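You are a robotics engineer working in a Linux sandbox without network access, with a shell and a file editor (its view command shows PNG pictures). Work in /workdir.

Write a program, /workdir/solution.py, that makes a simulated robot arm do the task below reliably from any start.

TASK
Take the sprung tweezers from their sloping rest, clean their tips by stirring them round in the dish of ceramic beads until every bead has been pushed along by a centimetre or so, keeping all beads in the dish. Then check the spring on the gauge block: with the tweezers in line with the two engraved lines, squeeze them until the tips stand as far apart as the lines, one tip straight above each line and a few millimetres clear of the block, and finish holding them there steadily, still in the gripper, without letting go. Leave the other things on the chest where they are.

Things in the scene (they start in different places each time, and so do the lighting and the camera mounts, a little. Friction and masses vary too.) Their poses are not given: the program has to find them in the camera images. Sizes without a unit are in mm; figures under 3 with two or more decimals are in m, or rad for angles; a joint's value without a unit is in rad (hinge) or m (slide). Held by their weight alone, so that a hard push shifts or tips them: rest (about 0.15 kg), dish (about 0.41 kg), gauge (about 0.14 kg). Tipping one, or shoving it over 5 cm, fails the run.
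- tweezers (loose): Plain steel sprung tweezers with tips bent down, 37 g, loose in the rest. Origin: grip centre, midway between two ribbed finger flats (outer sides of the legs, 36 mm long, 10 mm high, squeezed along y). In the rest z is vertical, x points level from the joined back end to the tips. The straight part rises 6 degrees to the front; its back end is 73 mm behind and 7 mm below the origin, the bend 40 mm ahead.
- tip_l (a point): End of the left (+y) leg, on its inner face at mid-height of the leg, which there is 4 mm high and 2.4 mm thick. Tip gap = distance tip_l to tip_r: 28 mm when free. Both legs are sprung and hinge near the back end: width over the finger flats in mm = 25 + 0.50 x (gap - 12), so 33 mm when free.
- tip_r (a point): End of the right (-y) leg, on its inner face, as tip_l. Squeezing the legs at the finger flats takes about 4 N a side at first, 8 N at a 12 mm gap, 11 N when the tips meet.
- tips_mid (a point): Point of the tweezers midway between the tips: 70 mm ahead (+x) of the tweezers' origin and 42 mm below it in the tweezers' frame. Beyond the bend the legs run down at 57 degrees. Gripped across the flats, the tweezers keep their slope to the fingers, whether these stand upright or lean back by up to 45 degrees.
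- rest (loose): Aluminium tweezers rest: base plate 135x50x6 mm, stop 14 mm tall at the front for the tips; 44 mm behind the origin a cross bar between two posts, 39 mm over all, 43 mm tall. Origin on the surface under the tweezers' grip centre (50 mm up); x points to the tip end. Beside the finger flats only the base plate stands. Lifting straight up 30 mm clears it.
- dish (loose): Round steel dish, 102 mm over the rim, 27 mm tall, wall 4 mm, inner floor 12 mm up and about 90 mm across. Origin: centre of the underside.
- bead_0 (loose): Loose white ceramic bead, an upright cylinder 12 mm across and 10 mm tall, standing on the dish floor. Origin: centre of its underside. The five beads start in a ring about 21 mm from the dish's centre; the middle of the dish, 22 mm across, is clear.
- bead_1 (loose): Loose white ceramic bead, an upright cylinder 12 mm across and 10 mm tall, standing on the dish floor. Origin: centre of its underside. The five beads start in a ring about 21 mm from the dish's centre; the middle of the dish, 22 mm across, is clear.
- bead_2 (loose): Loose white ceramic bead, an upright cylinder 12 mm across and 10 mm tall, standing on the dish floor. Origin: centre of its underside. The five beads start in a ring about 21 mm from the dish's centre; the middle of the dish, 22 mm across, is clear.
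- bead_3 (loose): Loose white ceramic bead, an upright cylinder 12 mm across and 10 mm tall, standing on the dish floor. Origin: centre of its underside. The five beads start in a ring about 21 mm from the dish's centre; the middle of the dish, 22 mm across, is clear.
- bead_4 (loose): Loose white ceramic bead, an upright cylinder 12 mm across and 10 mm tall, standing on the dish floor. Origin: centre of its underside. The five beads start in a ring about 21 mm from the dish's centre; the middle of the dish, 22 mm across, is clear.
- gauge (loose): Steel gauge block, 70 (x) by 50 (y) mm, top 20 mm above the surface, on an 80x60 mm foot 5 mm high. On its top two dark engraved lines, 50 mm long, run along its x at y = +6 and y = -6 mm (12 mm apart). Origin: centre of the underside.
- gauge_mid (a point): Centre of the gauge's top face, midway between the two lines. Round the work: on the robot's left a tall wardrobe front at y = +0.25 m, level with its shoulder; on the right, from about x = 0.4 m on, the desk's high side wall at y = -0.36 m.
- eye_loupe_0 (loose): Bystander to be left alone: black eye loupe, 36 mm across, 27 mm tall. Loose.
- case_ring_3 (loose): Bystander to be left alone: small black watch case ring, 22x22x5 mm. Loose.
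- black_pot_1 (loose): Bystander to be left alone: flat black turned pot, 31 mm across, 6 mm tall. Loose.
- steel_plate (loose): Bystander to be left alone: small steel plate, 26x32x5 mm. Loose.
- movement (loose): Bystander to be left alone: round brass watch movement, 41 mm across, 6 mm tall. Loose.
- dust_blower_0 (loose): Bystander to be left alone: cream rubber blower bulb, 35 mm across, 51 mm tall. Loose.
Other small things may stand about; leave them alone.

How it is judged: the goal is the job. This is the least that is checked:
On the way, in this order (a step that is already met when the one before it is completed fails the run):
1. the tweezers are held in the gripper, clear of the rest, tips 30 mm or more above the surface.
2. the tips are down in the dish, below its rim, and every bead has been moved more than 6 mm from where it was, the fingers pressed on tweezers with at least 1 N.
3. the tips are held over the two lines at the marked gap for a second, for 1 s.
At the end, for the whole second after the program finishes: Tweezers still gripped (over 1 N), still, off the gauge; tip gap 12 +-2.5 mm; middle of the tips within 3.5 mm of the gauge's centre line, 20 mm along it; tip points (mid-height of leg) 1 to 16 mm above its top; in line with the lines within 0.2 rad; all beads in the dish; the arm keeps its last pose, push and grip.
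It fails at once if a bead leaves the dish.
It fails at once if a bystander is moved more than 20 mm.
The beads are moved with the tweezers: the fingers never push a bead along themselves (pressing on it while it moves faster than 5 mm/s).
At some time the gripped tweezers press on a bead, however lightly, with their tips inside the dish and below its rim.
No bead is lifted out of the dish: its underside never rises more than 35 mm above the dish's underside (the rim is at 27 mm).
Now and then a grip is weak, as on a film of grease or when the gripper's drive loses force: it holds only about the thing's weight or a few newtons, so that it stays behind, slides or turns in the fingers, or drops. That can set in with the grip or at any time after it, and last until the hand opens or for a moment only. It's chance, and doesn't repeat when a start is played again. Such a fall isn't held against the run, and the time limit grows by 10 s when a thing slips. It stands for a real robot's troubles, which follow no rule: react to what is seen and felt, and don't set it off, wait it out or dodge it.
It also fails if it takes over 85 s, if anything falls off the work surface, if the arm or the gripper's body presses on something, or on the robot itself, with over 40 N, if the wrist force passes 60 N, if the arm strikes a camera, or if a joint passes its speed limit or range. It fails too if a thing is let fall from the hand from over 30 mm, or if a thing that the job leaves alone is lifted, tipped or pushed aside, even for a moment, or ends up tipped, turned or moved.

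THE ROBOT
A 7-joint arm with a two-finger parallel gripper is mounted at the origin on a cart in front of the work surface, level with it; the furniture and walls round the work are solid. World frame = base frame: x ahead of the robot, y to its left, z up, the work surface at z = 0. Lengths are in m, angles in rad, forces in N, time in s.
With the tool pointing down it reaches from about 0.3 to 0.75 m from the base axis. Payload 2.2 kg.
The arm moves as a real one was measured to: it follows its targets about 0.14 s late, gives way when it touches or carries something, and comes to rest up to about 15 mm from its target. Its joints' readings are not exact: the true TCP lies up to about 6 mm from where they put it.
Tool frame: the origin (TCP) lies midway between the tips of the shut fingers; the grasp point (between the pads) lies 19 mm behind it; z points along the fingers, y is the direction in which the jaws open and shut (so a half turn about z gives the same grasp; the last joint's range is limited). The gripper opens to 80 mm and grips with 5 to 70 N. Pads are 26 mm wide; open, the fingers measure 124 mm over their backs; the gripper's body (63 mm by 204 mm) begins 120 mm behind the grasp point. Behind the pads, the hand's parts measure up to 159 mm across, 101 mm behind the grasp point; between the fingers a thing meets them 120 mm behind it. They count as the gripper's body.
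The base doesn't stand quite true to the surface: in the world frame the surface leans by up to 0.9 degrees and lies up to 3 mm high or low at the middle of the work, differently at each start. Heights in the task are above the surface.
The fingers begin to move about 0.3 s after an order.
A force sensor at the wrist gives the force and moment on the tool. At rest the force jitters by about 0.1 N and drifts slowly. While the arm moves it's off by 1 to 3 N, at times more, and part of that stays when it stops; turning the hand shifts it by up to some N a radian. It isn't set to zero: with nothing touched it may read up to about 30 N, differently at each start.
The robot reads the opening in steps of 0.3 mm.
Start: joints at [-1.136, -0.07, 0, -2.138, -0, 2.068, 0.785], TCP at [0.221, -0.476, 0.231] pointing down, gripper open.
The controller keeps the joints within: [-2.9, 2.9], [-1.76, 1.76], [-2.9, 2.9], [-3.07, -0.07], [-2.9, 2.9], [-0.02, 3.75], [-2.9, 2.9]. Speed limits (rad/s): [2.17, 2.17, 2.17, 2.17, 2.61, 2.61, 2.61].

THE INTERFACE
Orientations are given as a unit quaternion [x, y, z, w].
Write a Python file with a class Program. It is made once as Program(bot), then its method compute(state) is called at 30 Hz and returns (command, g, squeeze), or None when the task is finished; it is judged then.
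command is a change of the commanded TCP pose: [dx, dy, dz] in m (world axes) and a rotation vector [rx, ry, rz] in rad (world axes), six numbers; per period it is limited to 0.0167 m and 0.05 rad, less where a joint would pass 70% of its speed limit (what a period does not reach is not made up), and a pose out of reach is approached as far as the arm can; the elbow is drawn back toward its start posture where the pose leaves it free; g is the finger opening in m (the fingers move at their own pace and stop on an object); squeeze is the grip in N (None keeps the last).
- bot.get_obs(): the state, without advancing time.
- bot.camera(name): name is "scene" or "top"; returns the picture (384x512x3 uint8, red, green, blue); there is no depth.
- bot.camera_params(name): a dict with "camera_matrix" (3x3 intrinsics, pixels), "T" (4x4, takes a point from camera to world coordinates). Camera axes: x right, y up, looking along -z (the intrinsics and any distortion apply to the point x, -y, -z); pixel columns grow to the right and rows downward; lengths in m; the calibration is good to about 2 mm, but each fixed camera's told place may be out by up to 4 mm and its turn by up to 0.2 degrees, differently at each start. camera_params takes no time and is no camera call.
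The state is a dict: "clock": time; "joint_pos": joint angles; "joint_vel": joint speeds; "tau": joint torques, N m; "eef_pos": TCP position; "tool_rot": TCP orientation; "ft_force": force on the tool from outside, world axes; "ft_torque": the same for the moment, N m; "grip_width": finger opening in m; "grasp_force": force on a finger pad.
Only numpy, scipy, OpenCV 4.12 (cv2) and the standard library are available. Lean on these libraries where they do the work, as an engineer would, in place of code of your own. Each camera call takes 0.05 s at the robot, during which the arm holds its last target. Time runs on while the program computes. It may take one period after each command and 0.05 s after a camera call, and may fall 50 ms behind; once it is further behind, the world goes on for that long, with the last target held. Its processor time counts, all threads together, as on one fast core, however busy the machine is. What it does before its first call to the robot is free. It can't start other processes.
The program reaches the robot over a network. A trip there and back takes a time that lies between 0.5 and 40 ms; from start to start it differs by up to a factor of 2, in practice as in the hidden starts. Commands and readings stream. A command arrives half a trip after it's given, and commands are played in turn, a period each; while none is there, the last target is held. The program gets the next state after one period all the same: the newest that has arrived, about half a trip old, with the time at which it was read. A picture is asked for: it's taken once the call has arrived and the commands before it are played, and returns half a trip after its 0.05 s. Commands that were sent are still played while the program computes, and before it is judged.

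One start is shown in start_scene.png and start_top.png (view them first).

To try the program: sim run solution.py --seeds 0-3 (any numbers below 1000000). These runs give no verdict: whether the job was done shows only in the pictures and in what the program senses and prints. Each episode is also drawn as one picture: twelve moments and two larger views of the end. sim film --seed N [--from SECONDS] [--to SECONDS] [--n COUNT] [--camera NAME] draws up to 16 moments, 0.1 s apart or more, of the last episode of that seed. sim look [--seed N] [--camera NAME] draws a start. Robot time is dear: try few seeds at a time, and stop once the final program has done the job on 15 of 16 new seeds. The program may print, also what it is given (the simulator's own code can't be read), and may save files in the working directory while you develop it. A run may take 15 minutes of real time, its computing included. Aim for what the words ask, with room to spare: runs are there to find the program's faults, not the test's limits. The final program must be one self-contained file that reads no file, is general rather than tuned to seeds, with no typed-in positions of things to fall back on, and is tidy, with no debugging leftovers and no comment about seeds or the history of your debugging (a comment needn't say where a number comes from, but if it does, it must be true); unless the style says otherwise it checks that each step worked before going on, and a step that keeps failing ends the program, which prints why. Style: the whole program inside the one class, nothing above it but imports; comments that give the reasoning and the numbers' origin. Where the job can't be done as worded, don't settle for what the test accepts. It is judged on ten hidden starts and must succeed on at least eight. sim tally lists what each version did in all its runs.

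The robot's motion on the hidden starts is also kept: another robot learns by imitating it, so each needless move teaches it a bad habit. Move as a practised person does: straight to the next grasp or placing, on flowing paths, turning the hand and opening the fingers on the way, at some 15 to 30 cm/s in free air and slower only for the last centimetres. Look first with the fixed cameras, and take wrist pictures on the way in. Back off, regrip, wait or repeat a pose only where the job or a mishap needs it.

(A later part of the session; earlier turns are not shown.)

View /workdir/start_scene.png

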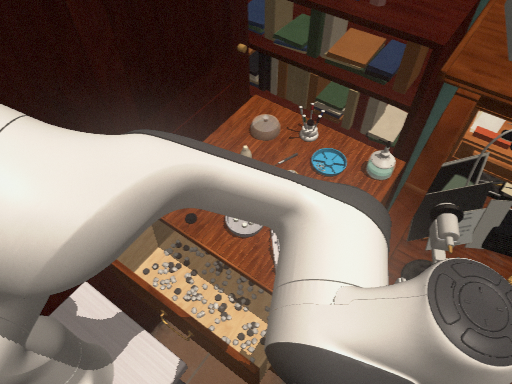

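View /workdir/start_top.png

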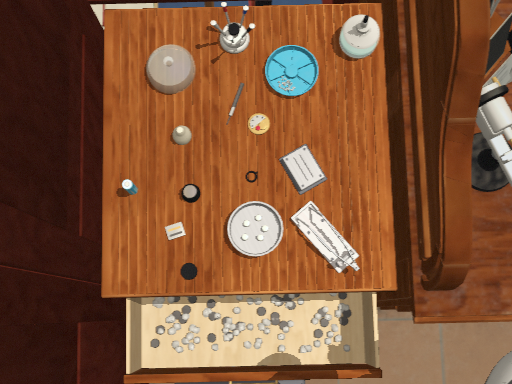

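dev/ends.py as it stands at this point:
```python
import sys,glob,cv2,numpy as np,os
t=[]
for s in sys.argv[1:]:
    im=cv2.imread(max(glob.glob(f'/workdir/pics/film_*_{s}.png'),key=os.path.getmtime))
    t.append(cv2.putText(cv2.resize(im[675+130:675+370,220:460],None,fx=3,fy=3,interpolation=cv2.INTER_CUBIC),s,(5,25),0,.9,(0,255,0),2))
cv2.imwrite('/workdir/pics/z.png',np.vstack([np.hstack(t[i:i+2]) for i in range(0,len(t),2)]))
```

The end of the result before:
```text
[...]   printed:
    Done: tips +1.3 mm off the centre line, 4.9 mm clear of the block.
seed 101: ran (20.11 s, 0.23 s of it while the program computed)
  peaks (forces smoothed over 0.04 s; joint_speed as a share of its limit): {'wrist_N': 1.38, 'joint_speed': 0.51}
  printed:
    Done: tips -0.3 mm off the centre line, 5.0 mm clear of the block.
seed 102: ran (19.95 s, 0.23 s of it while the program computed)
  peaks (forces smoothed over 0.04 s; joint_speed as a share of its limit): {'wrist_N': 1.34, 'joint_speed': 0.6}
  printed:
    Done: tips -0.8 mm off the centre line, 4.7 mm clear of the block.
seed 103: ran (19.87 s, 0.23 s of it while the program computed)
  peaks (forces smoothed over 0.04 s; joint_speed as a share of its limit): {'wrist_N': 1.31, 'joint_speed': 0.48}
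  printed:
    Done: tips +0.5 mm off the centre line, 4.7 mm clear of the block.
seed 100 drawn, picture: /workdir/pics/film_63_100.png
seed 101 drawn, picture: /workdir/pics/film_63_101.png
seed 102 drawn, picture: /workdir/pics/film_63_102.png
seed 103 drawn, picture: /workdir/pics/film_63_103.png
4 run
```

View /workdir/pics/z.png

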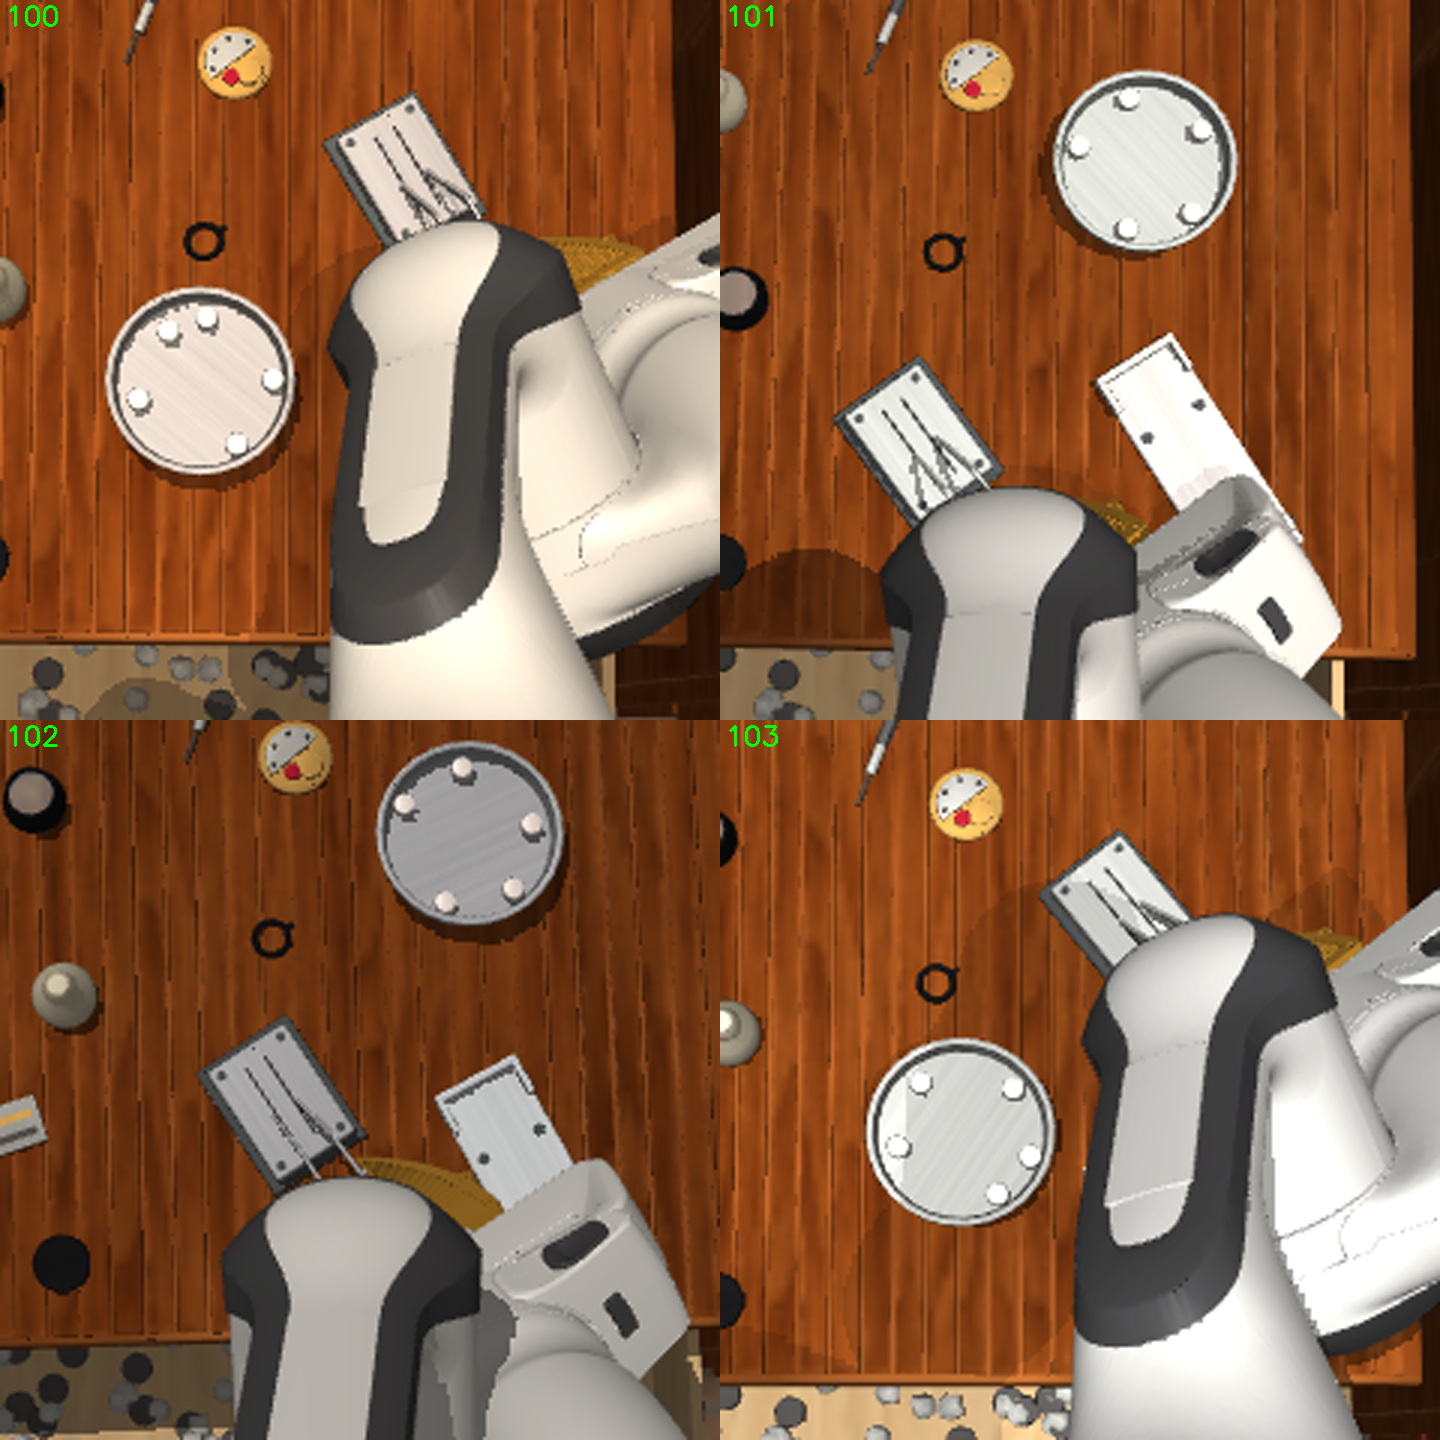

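```bash
cd /workdir; sim run solution.py --seeds 104-109 | grep -v drawn; python3 dev/ends.py 104 105 106 107 108 109
```

View /workdir/pics/z.png

```text
seed 104: ran (20.19 s, 0.22 s of it while the program computed)
  peaks (forces smoothed over 0.04 s; joint_speed as a share of its limit): {'wrist_N': 1.3, 'joint_speed': 0.61}
  printed:
    Done: tips +1.1 mm off the centre line, 4.8 mm clear of the block.
seed 105: ran (19.93 s, 0.25 s of it while the program computed)
  peaks (forces smoothed over 0.04 s; joint_speed as a share of its limit): {'wrist_N': 1.42, 'joint_speed': 0.56}
  printed:
    Done: tips -0.8 mm off the centre line, 4.7 mm clear of the block.
seed 106: ran (20.0 s, 0.22 s of it while the program computed)
  peaks (forces smoothed over 0.04 s; joint_speed as a share of its limit): {'wrist_N': 1.48, 'joint_speed': 0.45}
  printed:
    Done: tips +0.2 mm off the centre line, 4.5 mm clear of the block.
seed 107: ran (19.78 s, 0.26 s of it while the program computed)
  peaks (forces smoothed over 0.04 s; joint_speed as a share of its limit): {'wrist_N': 1.29, 'joint_speed': 0.49}
  printed:
    Done: tips -0.4 mm off the centre line, 5.1 mm clear of the block.
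seed 108: ran (19.76 s, 0.19 s of it while the program computed)
  peaks (forces smoothed over 0.04 s; joint_speed as a share of its limit): {'wrist_N': 1.39, 'joint_speed': 0.56}
  printed:
    Done: tips -0.2 mm off the centre line, 4.9 mm clear of the block.
seed 109: ran (20.11 s, 0.25 s of it while the program computed)
  peaks (forces smoothed over 0.04 s; joint_speed as a share of its limit): {'wrist_N': 1.24, 'joint_speed': 0.58}
  printed:
    Done: tips +0.1 mm off the centre line, 4.5 mm clear of the block.
6 run
```

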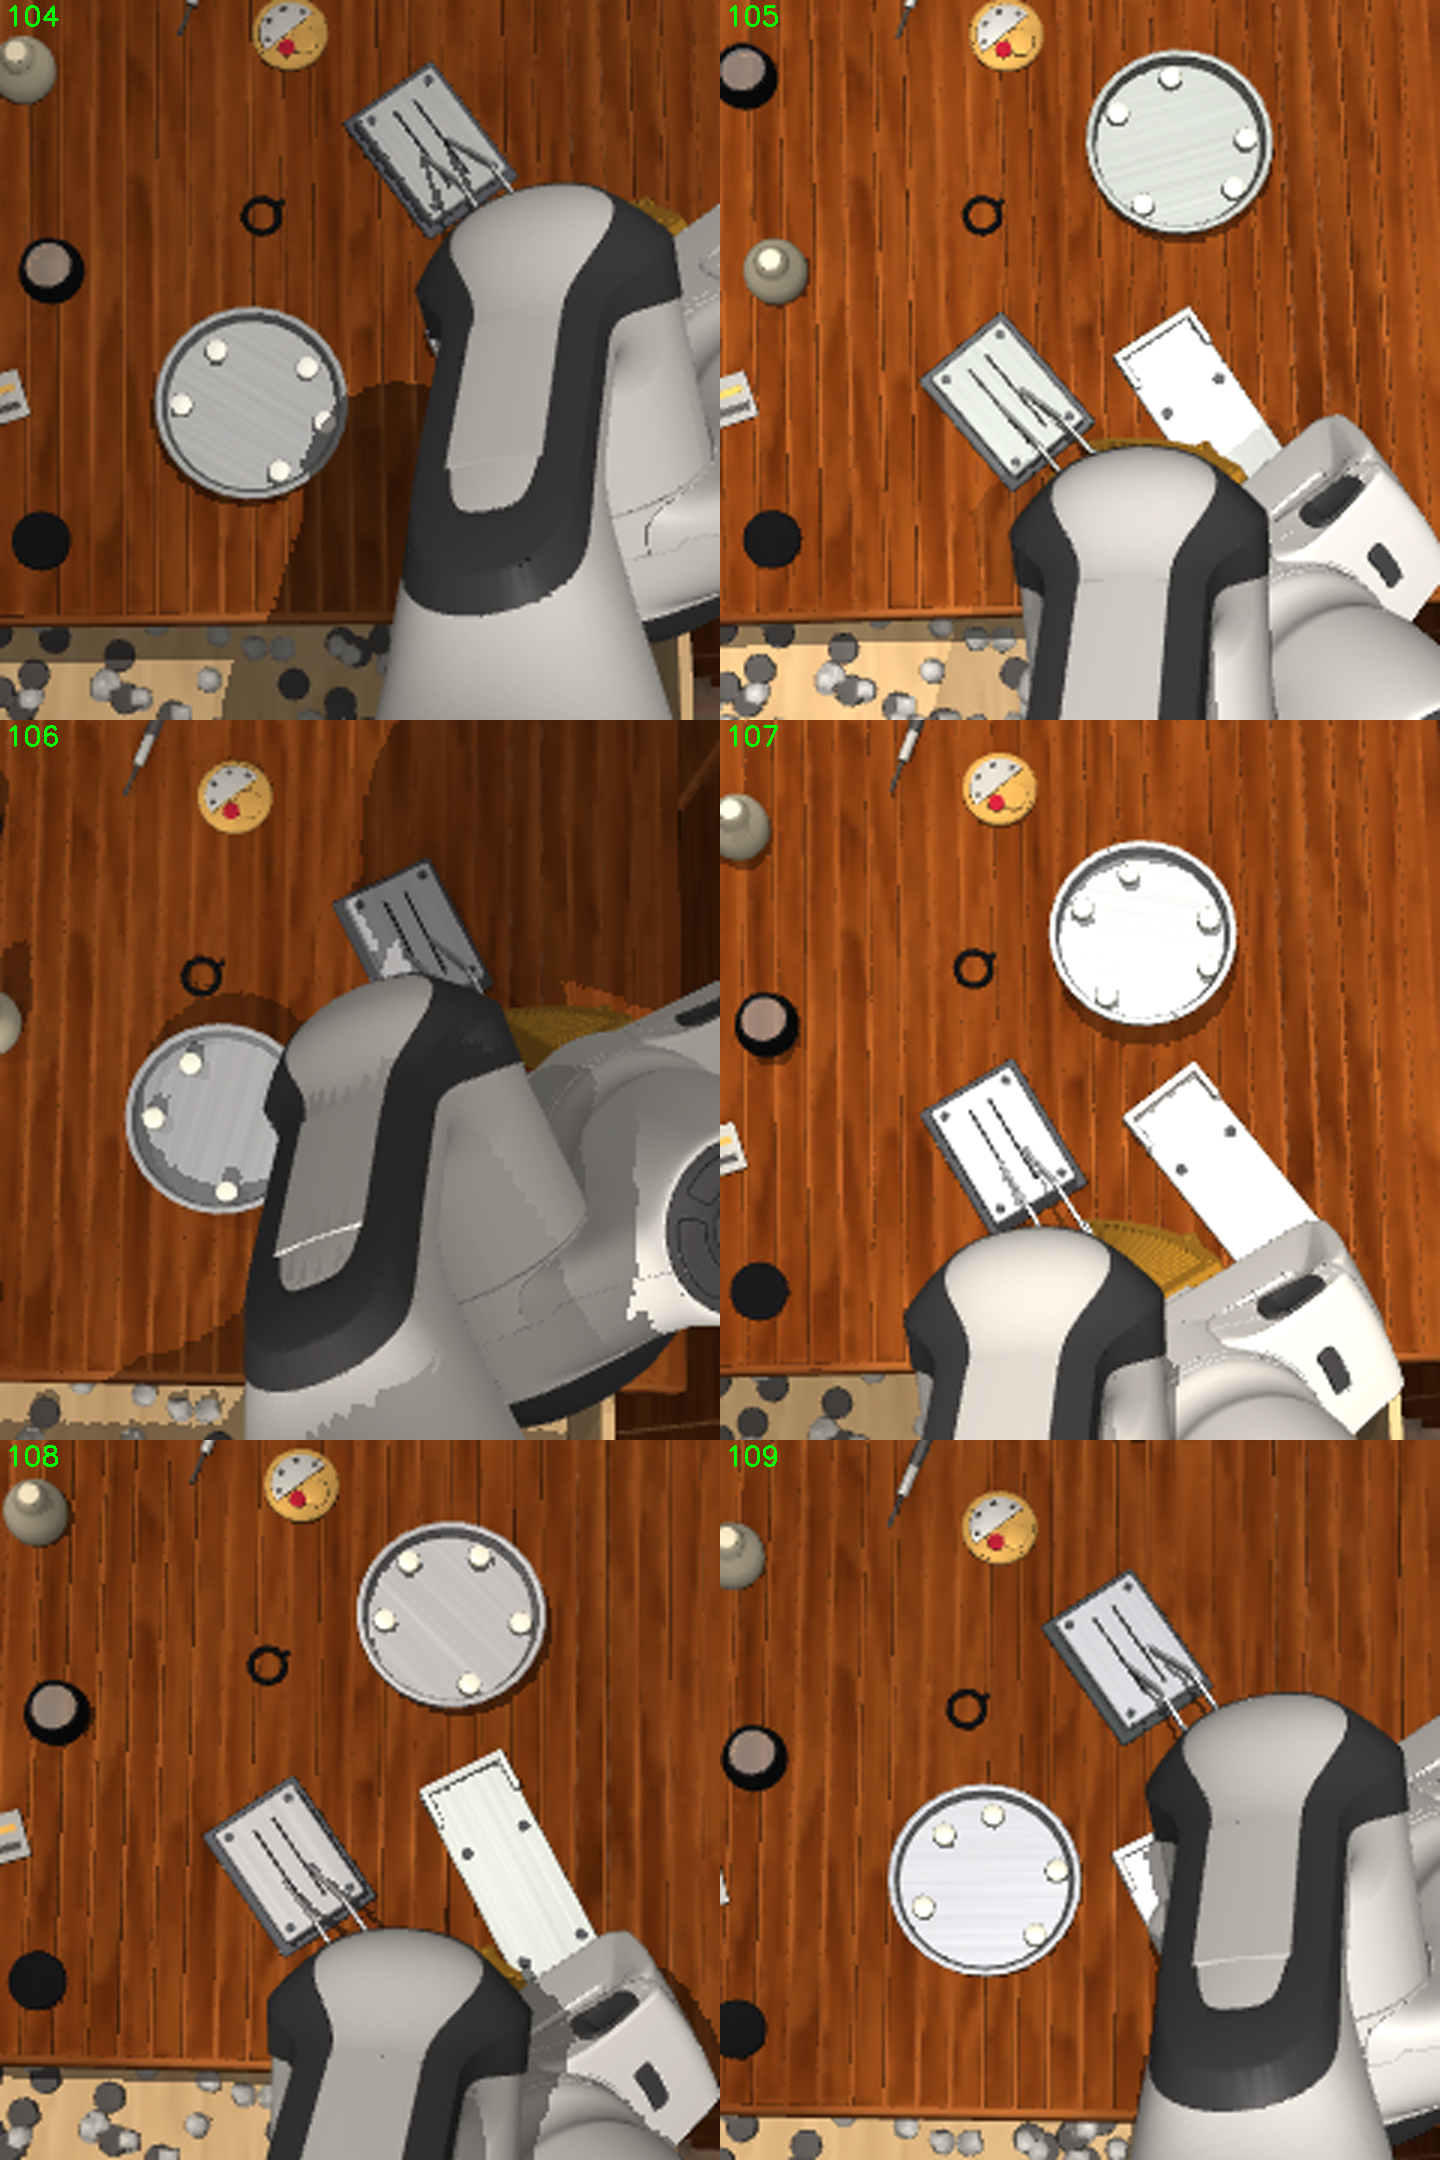

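```bash
cd /workdir; sim film --seed 106 --from 12.5 --to 15 --n 4 --camera top; sim run solution.py --seeds 110-115 | grep -v drawn; python3 dev/ends.py 110 111 112 113 114 115; cp $(ls -t pics/part_*_106.png | head -1) pics/p106.png
```

View /workdir/pics/z.png

View /workdir/pics/p106.png

```text
picture: /workdir/pics/part_5_106.png
seed 110: ran (20.12 s, 0.23 s of it while the program computed)
  peaks (forces smoothed over 0.04 s; joint_speed as a share of its limit): {'wrist_N': 1.27, 'joint_speed': 0.54}
  printed:
    Done: tips +0.1 mm off the centre line, 4.4 mm clear of the block.
seed 111: ran (19.84 s, 0.22 s of it while the program computed)
  peaks (forces smoothed over 0.04 s; joint_speed as a share of its limit): {'wrist_N': 1.3, 'joint_speed': 0.42}
  printed:
    Done: tips +0.1 mm off the centre line, 4.5 mm clear of the block.
seed 112: ran (19.77 s, 0.08 s of it while the program computed)
  peaks (forces smoothed over 0.04 s; joint_speed as a share of its limit): {'wrist_N': 1.37, 'joint_speed': 0.66}
  printed:
    Done: tips +0.3 mm off the centre line, 4.5 mm clear of the block.
seed 113: ran (19.82 s, 0.12 s of it while the program computed)
  peaks (forces smoothed over 0.04 s; joint_speed as a share of its limit): {'wrist_N': 1.36, 'joint_speed': 0.52}
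  printed:
    Done: tips -0.2 mm off the centre line, 4.8 mm clear of the block.
seed 114: ran (20.6 s, 0.22 s of it while the program computed)
  peaks (forces smoothed over 0.04 s; joint_speed as a share of its limit): {'wrist_N': 1.51, 'joint_speed': 0.44}
  printed:
    Done: tips +1.2 mm off the centre line, 4.7 mm clear of the block.
seed 115: ran (19.82 s, 0.2 s of it while the program computed)
  peaks (forces smoothed over 0.04 s; joint_speed as a share of its limit): {'wrist_N': 1.38, 'joint_speed': 0.49}
  printed:
    Done: tips +0.0 mm off the centre line, 5.1 mm clear of the block.
6 run
```

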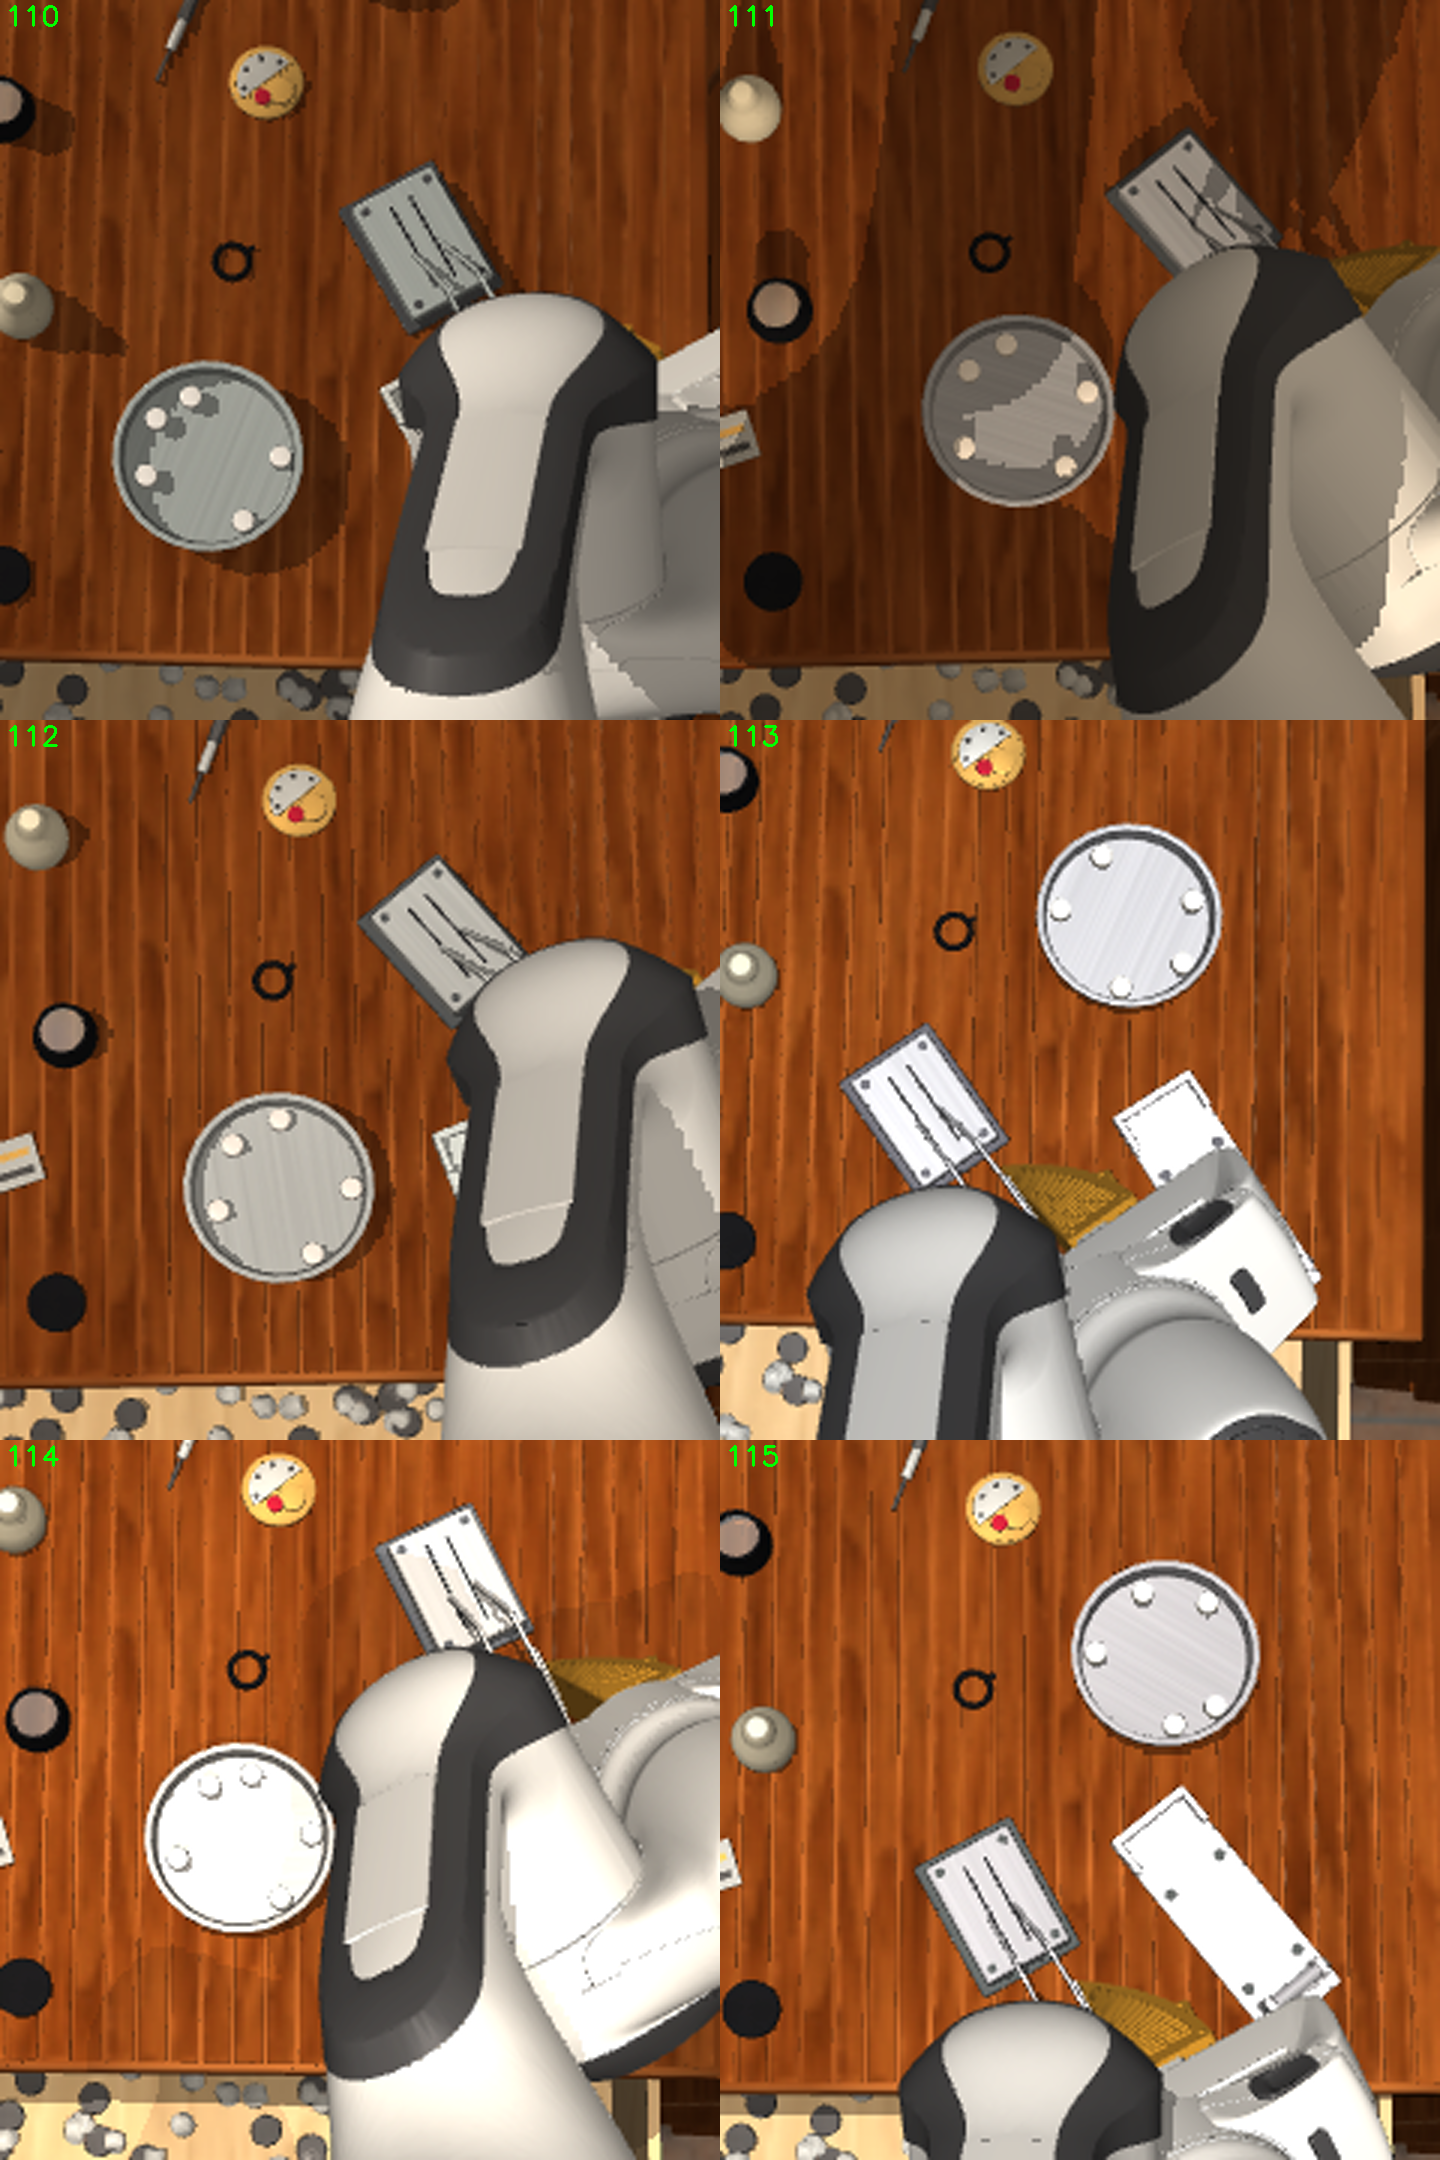

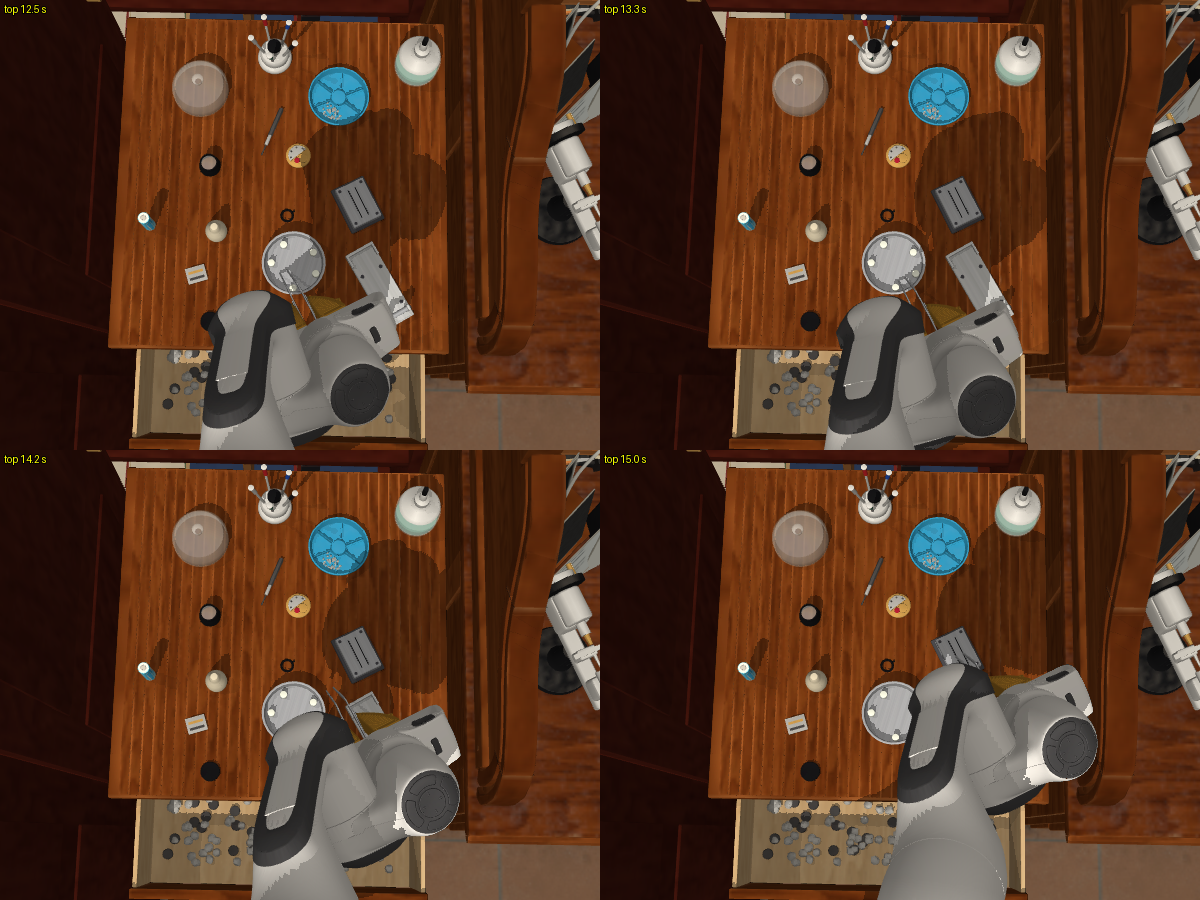

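```bash
cd /workdir; md5sum solution.py; sim tally | tail -16
```

```text
c2294eb011dbc8fabc5375452abb33f9  solution.py
versions 1-22: 48 runs
version 23, dev/t.py: 1 runs, on seeds 57; peak wrist force 2 N, highest fall 5 mm, largest shift of a thing to be left alone 0 mm
version 24, dev/t.py: 1 runs, on seeds 58; peak wrist force 4 N, highest fall 12 mm, largest shift of a thing to be left alone 0 mm
version 25, dev/t.py: 1 runs, on seeds 59; peak wrist force 10 N, highest fall 1 mm, largest shift of a thing to be left alone 0 mm
version 26, dev/t.py: 1 runs, on seeds 60; peak wrist force 1 N, highest fall 0 mm, largest shift of a thing to be left alone 0 mm
version 27, dev/t.py: 1 runs, on seeds 59; peak wrist force 5 N, highest fall 6 mm, largest shift of a thing to be left alone 0 mm
version 28, dev/t.py: 1 runs, on seeds 61; peak wrist force 2 N, highest fall 0 mm, largest shift of a thing to be left alone 0 mm
version 29, dev/t.py: 1 runs, on seeds 62; peak wrist force 2 N, highest fall 5 mm, largest shift of a thing to be left alone 0 mm
version 30, dev/t.py: 1 runs, on seeds 63; peak wrist force 2 N, highest fall 7 mm, largest shift of a thing to be left alone 0 mm
version 31, dev/t.py: 1 runs, on seeds 64; peak wrist force 2 N, highest fall 0 mm, largest shift of a thing to be left alone 0 mm
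version 32, dev/t.py: 1 runs, on seeds 58; peak wrist force 4 N, highest fall 12 mm, largest shift of a thing to be left alone 0 mm
version 33, dev/t.py: 1 runs, on seeds 59; peak wrist force 7 N, highest fall 0 mm, largest shift of a thing to be left alone 0 mm
version 34, solution.py as it stands: 16 runs, on seeds 100-115; peak wrist force 2 N, highest fall 0 mm, largest shift of a thing to be left alone 0 mm
```

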